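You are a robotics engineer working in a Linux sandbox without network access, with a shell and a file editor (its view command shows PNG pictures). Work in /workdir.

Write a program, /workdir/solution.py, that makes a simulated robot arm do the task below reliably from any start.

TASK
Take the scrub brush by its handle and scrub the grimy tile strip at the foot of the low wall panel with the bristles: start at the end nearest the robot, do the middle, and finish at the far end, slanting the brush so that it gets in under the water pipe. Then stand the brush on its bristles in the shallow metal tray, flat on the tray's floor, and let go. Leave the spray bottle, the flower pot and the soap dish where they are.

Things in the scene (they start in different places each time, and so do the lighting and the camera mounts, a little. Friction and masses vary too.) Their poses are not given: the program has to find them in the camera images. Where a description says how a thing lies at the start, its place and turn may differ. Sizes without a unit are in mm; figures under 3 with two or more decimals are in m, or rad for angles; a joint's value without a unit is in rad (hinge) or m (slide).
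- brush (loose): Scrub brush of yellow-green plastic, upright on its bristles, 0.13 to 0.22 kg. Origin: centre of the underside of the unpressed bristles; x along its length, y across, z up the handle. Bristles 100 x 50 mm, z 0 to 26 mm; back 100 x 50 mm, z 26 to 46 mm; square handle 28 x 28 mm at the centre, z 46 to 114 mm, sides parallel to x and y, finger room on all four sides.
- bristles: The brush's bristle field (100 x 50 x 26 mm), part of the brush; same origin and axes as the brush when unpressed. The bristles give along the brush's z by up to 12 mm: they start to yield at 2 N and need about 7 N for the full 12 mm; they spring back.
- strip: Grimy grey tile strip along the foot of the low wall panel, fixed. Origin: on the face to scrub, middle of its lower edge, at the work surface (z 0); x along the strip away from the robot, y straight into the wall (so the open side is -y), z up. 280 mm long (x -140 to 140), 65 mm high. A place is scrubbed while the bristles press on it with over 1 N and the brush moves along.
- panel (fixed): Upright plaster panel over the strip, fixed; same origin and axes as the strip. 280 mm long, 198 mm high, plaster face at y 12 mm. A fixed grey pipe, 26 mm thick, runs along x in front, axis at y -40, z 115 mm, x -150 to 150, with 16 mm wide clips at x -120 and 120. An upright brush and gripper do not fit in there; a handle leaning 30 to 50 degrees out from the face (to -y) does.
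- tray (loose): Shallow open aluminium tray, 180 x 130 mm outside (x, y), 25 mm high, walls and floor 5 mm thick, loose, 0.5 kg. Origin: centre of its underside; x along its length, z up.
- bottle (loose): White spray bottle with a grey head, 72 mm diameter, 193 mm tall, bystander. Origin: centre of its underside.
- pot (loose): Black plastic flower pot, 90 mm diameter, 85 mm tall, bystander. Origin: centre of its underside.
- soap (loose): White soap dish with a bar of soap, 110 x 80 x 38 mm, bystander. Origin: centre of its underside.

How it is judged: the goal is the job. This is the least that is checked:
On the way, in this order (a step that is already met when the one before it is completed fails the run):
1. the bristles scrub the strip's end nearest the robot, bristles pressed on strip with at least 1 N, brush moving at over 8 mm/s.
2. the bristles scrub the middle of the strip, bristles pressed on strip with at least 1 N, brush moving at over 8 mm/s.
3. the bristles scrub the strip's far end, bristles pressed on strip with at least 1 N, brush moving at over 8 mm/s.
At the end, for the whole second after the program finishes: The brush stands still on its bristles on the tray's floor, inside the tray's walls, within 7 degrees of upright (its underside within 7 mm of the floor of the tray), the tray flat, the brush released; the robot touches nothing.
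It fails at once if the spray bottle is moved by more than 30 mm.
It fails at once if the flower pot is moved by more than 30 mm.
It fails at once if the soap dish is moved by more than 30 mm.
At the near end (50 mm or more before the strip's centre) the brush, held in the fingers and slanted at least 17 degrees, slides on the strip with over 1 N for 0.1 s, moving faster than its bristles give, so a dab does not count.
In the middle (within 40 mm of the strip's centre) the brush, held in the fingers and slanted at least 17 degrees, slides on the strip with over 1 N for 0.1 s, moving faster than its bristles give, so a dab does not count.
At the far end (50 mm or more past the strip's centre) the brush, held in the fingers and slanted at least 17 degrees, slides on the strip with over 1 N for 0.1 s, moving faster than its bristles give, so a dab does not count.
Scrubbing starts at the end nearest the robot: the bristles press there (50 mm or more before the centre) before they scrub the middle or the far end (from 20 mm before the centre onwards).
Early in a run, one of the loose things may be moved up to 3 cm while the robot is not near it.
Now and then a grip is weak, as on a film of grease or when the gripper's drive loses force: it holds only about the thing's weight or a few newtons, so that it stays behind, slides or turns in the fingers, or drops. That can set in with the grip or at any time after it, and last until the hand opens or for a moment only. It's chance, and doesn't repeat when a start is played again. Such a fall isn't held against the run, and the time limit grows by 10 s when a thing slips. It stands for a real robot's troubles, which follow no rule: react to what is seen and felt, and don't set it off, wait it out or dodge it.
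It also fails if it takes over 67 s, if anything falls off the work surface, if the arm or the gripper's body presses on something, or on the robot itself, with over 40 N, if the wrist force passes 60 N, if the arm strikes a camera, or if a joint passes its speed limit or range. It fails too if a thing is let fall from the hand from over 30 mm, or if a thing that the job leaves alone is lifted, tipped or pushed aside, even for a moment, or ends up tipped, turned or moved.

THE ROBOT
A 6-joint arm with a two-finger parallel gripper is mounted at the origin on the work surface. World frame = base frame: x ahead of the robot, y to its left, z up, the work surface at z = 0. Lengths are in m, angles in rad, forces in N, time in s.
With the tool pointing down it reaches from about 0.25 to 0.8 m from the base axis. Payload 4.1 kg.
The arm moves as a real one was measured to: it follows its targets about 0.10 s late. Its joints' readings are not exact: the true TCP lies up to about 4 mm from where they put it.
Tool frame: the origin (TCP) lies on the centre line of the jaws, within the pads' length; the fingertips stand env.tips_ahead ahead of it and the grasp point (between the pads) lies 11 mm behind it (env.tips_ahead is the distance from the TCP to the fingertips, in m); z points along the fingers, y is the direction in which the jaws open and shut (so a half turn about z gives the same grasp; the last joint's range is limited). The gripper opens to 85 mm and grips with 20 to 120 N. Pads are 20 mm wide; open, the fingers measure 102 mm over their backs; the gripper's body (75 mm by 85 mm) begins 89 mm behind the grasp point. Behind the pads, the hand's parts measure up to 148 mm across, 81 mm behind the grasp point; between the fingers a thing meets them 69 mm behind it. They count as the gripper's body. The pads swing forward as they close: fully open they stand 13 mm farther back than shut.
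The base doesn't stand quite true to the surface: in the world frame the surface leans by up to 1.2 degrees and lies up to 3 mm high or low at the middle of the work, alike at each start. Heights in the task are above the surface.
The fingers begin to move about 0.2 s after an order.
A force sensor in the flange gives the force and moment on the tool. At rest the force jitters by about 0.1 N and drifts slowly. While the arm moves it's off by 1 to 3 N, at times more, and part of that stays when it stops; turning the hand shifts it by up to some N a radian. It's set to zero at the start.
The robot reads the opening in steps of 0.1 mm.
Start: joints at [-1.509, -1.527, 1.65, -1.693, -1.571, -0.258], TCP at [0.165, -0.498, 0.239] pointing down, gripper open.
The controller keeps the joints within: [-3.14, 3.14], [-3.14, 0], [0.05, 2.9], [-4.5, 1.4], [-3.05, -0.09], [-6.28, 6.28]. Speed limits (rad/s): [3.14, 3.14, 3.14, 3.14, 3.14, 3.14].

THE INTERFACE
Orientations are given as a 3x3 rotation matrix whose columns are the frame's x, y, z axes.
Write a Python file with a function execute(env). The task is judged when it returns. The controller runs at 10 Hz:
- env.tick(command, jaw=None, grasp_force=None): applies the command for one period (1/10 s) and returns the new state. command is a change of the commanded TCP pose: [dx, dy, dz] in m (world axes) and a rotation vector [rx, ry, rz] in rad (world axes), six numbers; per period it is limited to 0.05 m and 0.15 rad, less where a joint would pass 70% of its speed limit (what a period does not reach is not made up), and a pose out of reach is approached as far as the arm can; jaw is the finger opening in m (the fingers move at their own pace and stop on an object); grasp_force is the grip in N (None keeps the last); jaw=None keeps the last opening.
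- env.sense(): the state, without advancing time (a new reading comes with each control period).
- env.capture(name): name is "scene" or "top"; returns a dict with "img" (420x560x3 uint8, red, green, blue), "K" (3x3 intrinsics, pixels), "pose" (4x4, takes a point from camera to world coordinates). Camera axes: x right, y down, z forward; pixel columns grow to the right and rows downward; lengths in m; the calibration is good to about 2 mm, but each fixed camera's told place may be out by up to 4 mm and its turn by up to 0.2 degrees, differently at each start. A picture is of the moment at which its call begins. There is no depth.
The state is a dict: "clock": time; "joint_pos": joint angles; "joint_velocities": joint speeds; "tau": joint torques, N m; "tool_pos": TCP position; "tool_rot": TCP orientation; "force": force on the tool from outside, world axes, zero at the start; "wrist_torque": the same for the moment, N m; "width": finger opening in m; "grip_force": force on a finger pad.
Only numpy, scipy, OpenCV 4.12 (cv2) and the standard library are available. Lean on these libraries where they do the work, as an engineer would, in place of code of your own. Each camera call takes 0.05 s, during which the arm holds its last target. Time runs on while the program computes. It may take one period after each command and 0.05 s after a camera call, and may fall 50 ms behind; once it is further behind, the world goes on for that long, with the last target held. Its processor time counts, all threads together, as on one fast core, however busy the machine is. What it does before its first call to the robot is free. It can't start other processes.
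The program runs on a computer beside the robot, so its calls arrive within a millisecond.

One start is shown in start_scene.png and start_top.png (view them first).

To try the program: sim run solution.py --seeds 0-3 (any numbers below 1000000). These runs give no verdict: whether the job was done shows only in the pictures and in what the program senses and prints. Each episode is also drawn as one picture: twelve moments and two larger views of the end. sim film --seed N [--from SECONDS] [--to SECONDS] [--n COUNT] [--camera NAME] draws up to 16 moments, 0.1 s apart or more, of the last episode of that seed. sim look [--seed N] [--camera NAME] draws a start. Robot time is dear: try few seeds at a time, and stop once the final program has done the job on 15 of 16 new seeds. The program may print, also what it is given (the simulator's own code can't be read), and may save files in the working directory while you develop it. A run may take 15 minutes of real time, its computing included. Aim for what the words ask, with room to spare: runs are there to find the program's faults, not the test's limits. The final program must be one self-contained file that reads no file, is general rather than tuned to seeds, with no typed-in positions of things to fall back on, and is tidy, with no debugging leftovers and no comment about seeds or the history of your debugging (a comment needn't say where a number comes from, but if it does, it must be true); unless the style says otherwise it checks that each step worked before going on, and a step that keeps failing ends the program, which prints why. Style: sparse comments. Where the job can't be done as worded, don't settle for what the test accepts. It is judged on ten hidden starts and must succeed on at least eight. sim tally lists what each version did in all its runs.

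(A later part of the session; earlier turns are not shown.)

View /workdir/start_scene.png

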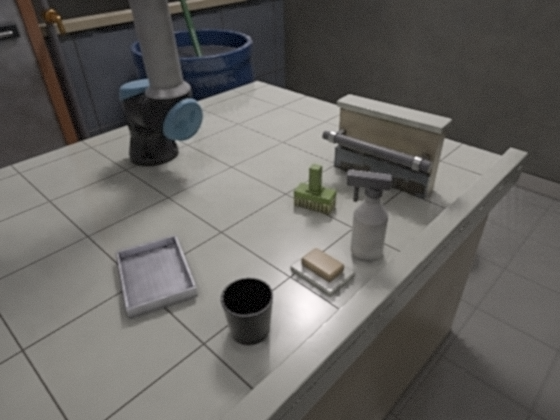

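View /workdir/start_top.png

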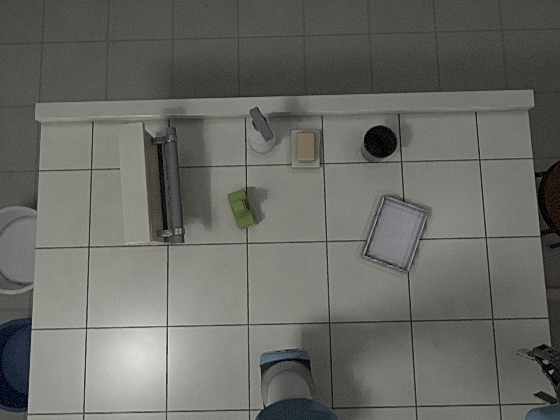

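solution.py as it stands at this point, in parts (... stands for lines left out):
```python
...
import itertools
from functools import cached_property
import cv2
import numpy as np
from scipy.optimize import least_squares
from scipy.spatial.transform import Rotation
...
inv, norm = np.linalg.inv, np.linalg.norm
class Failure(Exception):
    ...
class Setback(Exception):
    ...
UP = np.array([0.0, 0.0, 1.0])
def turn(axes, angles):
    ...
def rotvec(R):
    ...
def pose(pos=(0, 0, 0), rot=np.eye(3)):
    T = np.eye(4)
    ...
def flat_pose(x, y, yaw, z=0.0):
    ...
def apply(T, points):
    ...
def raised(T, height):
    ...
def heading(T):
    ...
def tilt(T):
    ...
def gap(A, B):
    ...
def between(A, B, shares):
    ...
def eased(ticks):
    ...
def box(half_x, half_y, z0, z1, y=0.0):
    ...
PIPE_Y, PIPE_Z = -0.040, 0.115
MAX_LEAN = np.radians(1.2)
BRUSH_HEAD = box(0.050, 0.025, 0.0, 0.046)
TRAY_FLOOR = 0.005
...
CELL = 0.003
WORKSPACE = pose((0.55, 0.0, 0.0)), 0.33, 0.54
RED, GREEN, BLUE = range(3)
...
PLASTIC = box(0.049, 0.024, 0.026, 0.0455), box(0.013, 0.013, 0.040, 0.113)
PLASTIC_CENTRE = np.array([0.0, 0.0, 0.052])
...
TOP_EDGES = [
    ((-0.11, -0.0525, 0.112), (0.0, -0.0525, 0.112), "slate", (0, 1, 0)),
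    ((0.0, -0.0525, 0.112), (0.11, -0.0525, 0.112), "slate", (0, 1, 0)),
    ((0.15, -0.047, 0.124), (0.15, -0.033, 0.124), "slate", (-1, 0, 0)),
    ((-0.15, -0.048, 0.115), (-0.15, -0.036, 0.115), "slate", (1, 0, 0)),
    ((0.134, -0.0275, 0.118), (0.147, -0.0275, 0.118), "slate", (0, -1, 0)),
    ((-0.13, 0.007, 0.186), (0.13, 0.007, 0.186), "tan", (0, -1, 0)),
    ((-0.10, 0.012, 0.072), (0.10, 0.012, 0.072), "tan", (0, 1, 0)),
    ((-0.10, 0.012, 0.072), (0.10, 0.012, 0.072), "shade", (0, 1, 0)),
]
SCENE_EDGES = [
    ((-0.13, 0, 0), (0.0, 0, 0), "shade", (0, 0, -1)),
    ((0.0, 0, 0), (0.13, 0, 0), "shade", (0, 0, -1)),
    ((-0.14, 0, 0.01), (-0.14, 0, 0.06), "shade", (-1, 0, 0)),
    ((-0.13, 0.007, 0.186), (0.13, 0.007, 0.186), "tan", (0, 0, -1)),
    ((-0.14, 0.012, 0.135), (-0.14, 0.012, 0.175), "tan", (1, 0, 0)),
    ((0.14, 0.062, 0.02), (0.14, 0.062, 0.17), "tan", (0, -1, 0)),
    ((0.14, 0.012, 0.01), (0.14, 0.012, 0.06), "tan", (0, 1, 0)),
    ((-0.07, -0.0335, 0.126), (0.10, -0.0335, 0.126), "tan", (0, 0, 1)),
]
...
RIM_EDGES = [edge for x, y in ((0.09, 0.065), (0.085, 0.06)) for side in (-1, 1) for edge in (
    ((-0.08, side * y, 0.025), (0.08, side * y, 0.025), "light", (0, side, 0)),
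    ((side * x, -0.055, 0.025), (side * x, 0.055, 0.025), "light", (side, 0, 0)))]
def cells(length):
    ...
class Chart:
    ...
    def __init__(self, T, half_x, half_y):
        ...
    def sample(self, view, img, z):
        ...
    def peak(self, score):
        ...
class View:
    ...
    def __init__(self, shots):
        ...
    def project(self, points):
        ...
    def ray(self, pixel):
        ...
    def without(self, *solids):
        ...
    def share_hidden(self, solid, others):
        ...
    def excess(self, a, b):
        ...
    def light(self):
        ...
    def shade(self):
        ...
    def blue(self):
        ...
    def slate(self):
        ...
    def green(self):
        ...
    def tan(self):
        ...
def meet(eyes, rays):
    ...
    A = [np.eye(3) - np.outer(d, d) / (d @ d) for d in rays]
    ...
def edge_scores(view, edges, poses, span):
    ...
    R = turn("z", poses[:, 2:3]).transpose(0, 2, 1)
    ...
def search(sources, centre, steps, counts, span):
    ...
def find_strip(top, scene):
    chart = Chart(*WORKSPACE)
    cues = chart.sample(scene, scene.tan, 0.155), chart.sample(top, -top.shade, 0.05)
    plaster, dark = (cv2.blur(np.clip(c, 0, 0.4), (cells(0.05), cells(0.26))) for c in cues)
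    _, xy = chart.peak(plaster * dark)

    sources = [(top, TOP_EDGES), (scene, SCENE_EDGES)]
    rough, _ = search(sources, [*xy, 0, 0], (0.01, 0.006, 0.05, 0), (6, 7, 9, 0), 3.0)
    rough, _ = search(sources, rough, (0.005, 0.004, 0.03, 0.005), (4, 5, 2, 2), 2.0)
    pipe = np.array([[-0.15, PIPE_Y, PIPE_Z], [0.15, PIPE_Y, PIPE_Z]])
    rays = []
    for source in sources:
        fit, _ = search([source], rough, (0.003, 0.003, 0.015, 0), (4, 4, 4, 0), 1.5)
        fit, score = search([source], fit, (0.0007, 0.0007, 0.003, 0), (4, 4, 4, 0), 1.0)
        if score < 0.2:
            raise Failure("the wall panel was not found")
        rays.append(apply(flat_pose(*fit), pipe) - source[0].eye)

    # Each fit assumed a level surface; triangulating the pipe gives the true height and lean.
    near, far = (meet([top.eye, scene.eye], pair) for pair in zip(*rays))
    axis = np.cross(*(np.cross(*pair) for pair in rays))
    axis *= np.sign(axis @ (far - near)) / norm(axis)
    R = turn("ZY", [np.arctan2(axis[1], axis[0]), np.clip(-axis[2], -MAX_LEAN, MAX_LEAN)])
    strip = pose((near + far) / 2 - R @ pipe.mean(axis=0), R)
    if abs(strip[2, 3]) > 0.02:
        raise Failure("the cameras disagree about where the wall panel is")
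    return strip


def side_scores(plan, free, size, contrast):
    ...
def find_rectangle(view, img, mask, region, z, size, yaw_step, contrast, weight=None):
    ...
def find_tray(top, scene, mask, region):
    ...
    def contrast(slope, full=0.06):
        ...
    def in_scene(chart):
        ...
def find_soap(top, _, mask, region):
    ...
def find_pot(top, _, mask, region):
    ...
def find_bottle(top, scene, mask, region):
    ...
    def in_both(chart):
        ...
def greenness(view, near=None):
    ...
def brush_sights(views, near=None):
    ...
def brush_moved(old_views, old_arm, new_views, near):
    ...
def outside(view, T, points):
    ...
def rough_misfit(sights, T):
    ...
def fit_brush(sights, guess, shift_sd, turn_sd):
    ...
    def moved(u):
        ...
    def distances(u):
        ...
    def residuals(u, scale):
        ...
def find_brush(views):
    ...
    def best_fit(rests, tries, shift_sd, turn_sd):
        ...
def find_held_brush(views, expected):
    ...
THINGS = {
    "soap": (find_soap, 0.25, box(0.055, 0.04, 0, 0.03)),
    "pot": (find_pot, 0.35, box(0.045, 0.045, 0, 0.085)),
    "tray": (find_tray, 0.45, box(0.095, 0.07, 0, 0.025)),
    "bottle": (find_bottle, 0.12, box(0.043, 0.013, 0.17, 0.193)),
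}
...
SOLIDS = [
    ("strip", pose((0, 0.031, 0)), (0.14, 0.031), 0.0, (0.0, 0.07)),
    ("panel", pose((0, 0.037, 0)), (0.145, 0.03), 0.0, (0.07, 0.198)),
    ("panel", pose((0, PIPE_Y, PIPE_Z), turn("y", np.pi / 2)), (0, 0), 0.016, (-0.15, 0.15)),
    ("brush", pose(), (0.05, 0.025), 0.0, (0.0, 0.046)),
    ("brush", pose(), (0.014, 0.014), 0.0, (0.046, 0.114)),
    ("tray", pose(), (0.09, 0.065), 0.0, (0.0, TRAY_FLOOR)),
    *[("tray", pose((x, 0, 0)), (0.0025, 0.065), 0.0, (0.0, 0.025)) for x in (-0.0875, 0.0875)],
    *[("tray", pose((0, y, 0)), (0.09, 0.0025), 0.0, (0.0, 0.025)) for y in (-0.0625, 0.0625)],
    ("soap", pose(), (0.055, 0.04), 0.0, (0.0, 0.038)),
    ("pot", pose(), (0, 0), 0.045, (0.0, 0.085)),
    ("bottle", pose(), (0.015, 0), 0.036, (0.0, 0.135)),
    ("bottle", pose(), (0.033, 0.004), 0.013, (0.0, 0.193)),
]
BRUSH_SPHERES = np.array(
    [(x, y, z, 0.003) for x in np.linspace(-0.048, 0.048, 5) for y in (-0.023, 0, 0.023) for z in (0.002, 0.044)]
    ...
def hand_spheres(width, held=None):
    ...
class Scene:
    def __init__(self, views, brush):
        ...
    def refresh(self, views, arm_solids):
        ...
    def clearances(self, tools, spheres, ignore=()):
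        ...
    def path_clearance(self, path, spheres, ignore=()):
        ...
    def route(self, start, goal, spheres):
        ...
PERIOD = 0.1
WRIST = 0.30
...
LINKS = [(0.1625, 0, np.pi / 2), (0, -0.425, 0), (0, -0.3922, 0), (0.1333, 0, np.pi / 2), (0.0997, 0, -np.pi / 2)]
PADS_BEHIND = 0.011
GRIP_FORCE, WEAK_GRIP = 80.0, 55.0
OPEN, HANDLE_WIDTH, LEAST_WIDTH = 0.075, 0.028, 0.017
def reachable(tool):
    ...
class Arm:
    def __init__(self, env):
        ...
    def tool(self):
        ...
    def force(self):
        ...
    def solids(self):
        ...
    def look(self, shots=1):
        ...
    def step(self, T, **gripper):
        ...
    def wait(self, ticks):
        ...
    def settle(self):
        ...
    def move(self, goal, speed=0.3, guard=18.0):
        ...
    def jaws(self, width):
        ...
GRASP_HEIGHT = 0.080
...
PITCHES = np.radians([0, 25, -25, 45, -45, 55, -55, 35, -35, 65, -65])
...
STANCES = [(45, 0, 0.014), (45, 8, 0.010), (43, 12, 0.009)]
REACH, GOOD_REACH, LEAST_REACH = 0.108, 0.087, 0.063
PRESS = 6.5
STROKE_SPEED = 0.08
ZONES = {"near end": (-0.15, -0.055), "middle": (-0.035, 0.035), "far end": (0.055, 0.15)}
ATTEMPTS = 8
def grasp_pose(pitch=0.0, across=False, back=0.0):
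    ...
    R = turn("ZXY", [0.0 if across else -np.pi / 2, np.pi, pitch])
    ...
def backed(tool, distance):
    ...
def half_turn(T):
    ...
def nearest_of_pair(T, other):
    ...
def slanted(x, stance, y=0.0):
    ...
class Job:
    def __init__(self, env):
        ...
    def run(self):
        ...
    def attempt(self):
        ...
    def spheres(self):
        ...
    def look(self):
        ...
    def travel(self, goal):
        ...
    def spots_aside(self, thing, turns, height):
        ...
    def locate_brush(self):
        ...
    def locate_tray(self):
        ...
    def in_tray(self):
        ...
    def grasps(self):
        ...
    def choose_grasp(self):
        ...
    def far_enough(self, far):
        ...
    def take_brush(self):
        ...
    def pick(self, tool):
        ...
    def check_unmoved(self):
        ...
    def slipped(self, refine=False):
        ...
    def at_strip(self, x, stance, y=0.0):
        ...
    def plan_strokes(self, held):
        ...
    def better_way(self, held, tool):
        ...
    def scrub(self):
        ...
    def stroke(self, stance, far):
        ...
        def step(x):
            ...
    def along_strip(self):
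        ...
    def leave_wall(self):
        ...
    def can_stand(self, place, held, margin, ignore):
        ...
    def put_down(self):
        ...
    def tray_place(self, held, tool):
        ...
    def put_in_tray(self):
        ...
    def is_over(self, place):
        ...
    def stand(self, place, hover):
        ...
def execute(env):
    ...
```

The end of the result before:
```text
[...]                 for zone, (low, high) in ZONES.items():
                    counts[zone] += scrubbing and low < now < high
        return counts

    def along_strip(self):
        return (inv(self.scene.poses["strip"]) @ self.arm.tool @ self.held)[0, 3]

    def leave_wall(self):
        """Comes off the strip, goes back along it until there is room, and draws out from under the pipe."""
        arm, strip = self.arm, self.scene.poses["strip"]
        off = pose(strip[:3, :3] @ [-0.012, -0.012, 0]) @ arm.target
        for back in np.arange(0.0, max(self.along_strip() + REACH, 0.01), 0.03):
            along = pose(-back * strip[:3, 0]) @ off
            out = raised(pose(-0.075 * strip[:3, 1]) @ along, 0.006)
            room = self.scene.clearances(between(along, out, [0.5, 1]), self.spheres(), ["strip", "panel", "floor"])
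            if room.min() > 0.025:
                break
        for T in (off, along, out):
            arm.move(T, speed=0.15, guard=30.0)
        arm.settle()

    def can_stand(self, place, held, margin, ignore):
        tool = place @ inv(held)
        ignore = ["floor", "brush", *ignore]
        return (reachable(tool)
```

```bash
cd /workdir && sed -n '1001,$p' solution.py; wc solution.py; awk 'length>120' solution.py | wc -l; python3 -m pyflakes solution.py 2>&1 | head; python3 - <<'E'
import ast,re
src=open('/workdir/solution.py').read()
t=ast.parse(src)
names=set()
for n in ast.walk(t):
    if isinstance(n,(ast.FunctionDef,ast.ClassDef)): names.add(n.name)
    if isinstance(n,ast.Name) and isinstance(n.ctx,ast.Store): names.add(n.id)
    if isinstance(n,ast.Attribute) and isinstance(n.ctx,ast.Store): names.add(n.attr)
    if isinstance(n,ast.arg): names.add(n.arg)
for n in sorted(names):
    if len(re.findall(r'\b'+n+r'\b',src))<2: print('unused',n)
E
```

View /workdir/pics/film_118_40.png

```text
                and self.scene.clearances(tool, hand_spheres(HANDLE_WIDTH, held), ignore)[0] > margin
                and self.scene.path_clearance([tool, backed(tool, 0.07)], hand_spheres(OPEN), ignore) > margin)

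    def put_down(self):
        """Stands the brush on the nearest free spot, so that it can be grasped afresh."""
        self.slipped()
        now = self.arm.target @ self.held
        offsets = np.arange(-5, 6) * 0.05
        yaws = heading(now) + np.radians([0, 40, -40, 80, -80, 120, -120])
        places = [flat_pose(now[0, 3] + dx, now[1, 3] + dy, yaw) for dx in offsets for dy in offsets for yaw in yaws]
        places.sort(key=lambda T: norm(T[:2, 3] - now[:2, 3]) - 0.05 * np.sum(T[:3, :3] * now[:3, :3]))
        for place in places:
            margin = 0.01 if self.is_over(place) else 0.025
            if (0.34 < norm(place[:2, 3]) < 0.68 and self.can_stand(place, self.held, margin, [])
                    and self.can_stand(place, inv(grasp_pose()), margin, [])):
                return self.stand(place, 0.022)
        raise Failure("there is no free spot to stand the brush on")

    def tray_place(self, held, tool):
        """Where in the tray a brush held so can be stood, or None."""
        nearest = nearest_of_pair(raised(self.scene.poses["tray"], TRAY_FLOOR), tool @ held)
        for margin, tray, x, yaw in itertools.product((0.02, 0.008), (nearest, half_turn(nearest)),
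                                                      (0, -0.012, 0.012), (0, 0.35, -0.35)):
            place = tray @ flat_pose(x, 0, yaw)
            if self.can_stand(place, held, margin, ["tray"]):
                return place
        return None

    def put_in_tray(self):
        place = self.tray_place(self.held, self.arm.target)
        if place is None:
            self.put_down()
            raise Setback("there was no room for the hand over the tray")
        self.stand(place, 0.042)

    def is_over(self, place):
        now = self.arm.target @ self.held
        return norm((now - place)[:2, 3]) < 0.008 and gap(now, place)[1] < np.radians(9)

    def stand(self, place, hover):
        """Lowers the brush upright until its bristles bear, and lets go."""
        arm = self.arm
        for _ in range(4):
            if self.is_over(place):
                break
            tool = raised(place, hover) @ inv(self.held)
            if not reachable(tool):
                raise Setback("the brush has turned too far in the fingers")
            self.travel(tool)
            self.slipped()
        tool = place @ inv(self.held)
        height = np.clip(arm.target[2, 3] - tool[2, 3], 0.0, 0.022)
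        arm.move(raised(tool, height), speed=0.08, guard=8.0)
        arm.settle()
        rest = arm.force
        while (arm.force - rest)[2] < 3.8 and height > -0.02:
            height -= 0.0025
            arm.step(raised(tool, height))
        if height > 0.009:
            arm.move(raised(tool, hover))
            raise Setback("the brush came down on something")
        arm.move(raised(tool, height + 0.005))
        arm.jaws(OPEN)
        self.brush = self.scene.poses["brush"] = place
        self.held = None


def execute(env):
    try:
        Job(env).run()
        print("Done: the strip is scrubbed and the brush stands in the tray.")
    except Failure as failure:
        print(f"Stopped: {failure}.")
 1073  5742 47121 solution.py
0
unused execute
```

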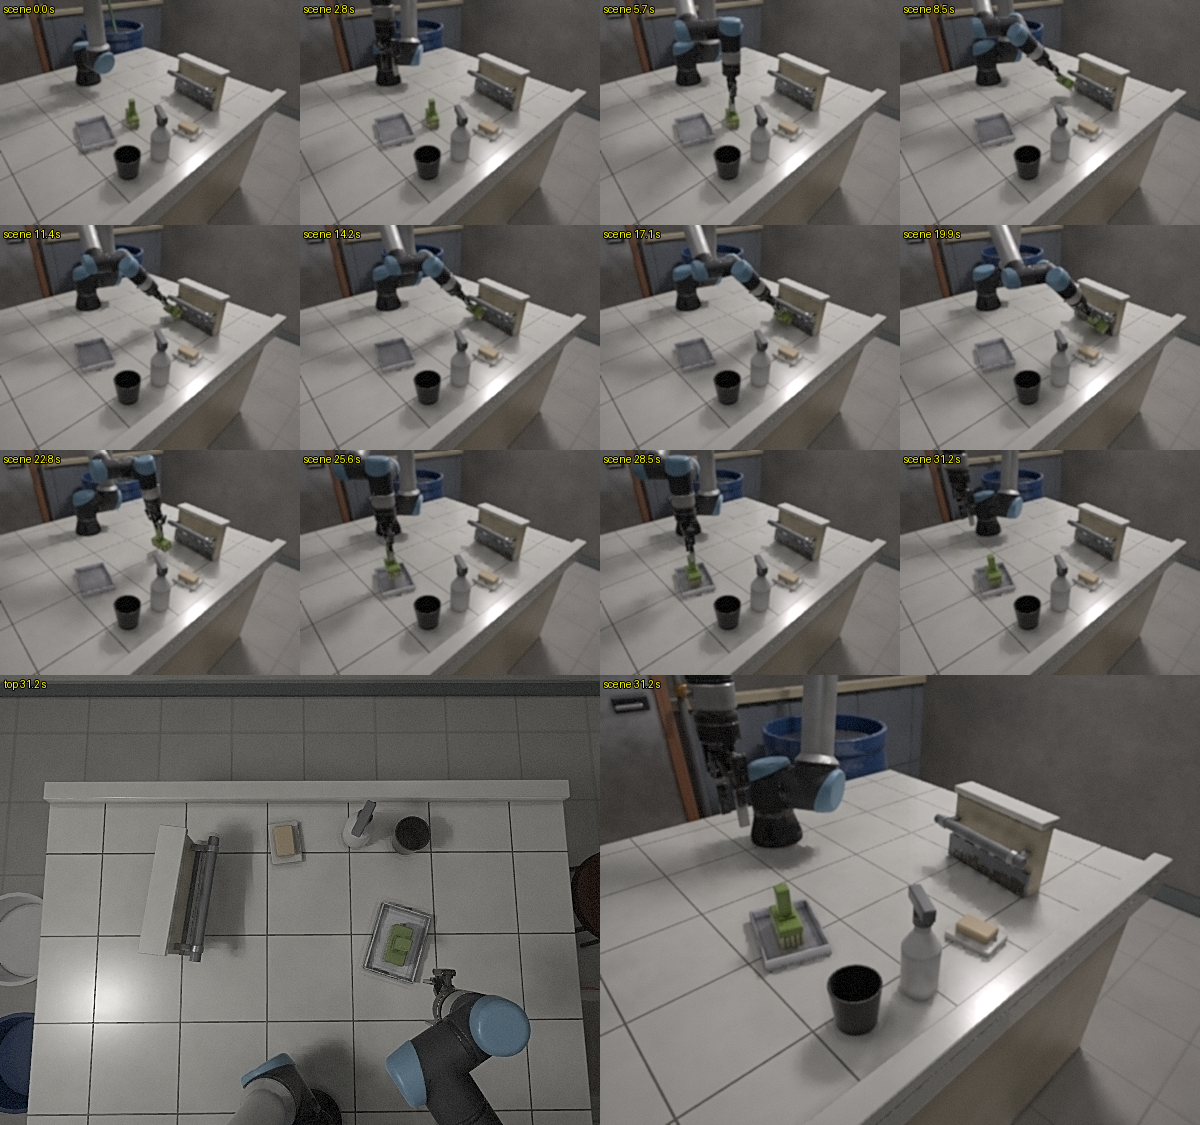

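```bash
cd /workdir && sed -i 's|# Each fit assumed a level surface; triangulating the pipe gives the true height and lean.|# One view cannot tell height from distance; triangulating the pipe gives the height and the lean.|' solution.py && md5sum solution.py && sim run solution.py --seeds 200-203
```

```text
47b91ed89353936cd6a641f4bcae0a1c  solution.py
seed 200: ran (31.97 s, 1.37 s of it while the program computed)
  peaks (forces smoothed over 0.04 s; joint_speed as a share of its limit): {'wrist_N': 7.24, 'joint_speed': 0.35}
  printed:
    Done: the strip is scrubbed and the brush stands in the tray.
seed 201: ran (35.06 s, 1.46 s of it while the program computed)
  peaks (forces smoothed over 0.04 s; joint_speed as a share of its limit): {'wrist_N': 8.0, 'joint_speed': 0.35}
  printed:
    Setback: the brush has been moved
    Done: the strip is scrubbed and the brush stands in the tray.
seed 202: ran (32.31 s, 0.91 s of it while the program computed)
  peaks (forces smoothed over 0.04 s; joint_speed as a share of its limit): {'wrist_N': 7.6, 'joint_speed': 0.4}
  printed:
    Done: the strip is scrubbed and the brush stands in the tray.
seed 203: ran (41.93 s, 1.72 s of it while the program computed)
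  peaks (forces smoothed over 0.04 s; joint_speed as a share of its limit): {'wrist_N': 7.4, 'joint_speed': 0.36}
  printed:
    Setback: the grip has gone weak
    Done: the strip is scrubbed and the brush stands in the tray.
seed 200 drawn, picture: /workdir/pics/film_122_200.png
seed 201 drawn, picture: /workdir/pics/film_122_201.png
seed 202 drawn, picture: /workdir/pics/film_122_202.png
seed 203 drawn, picture: /workdir/pics/film_122_203.png
4 run
```

View /workdir/pics/film_122_200.png

View /workdir/pics/film_122_201.png

View /workdir/pics/film_122_202.png

View /workdir/pics/film_122_203.png

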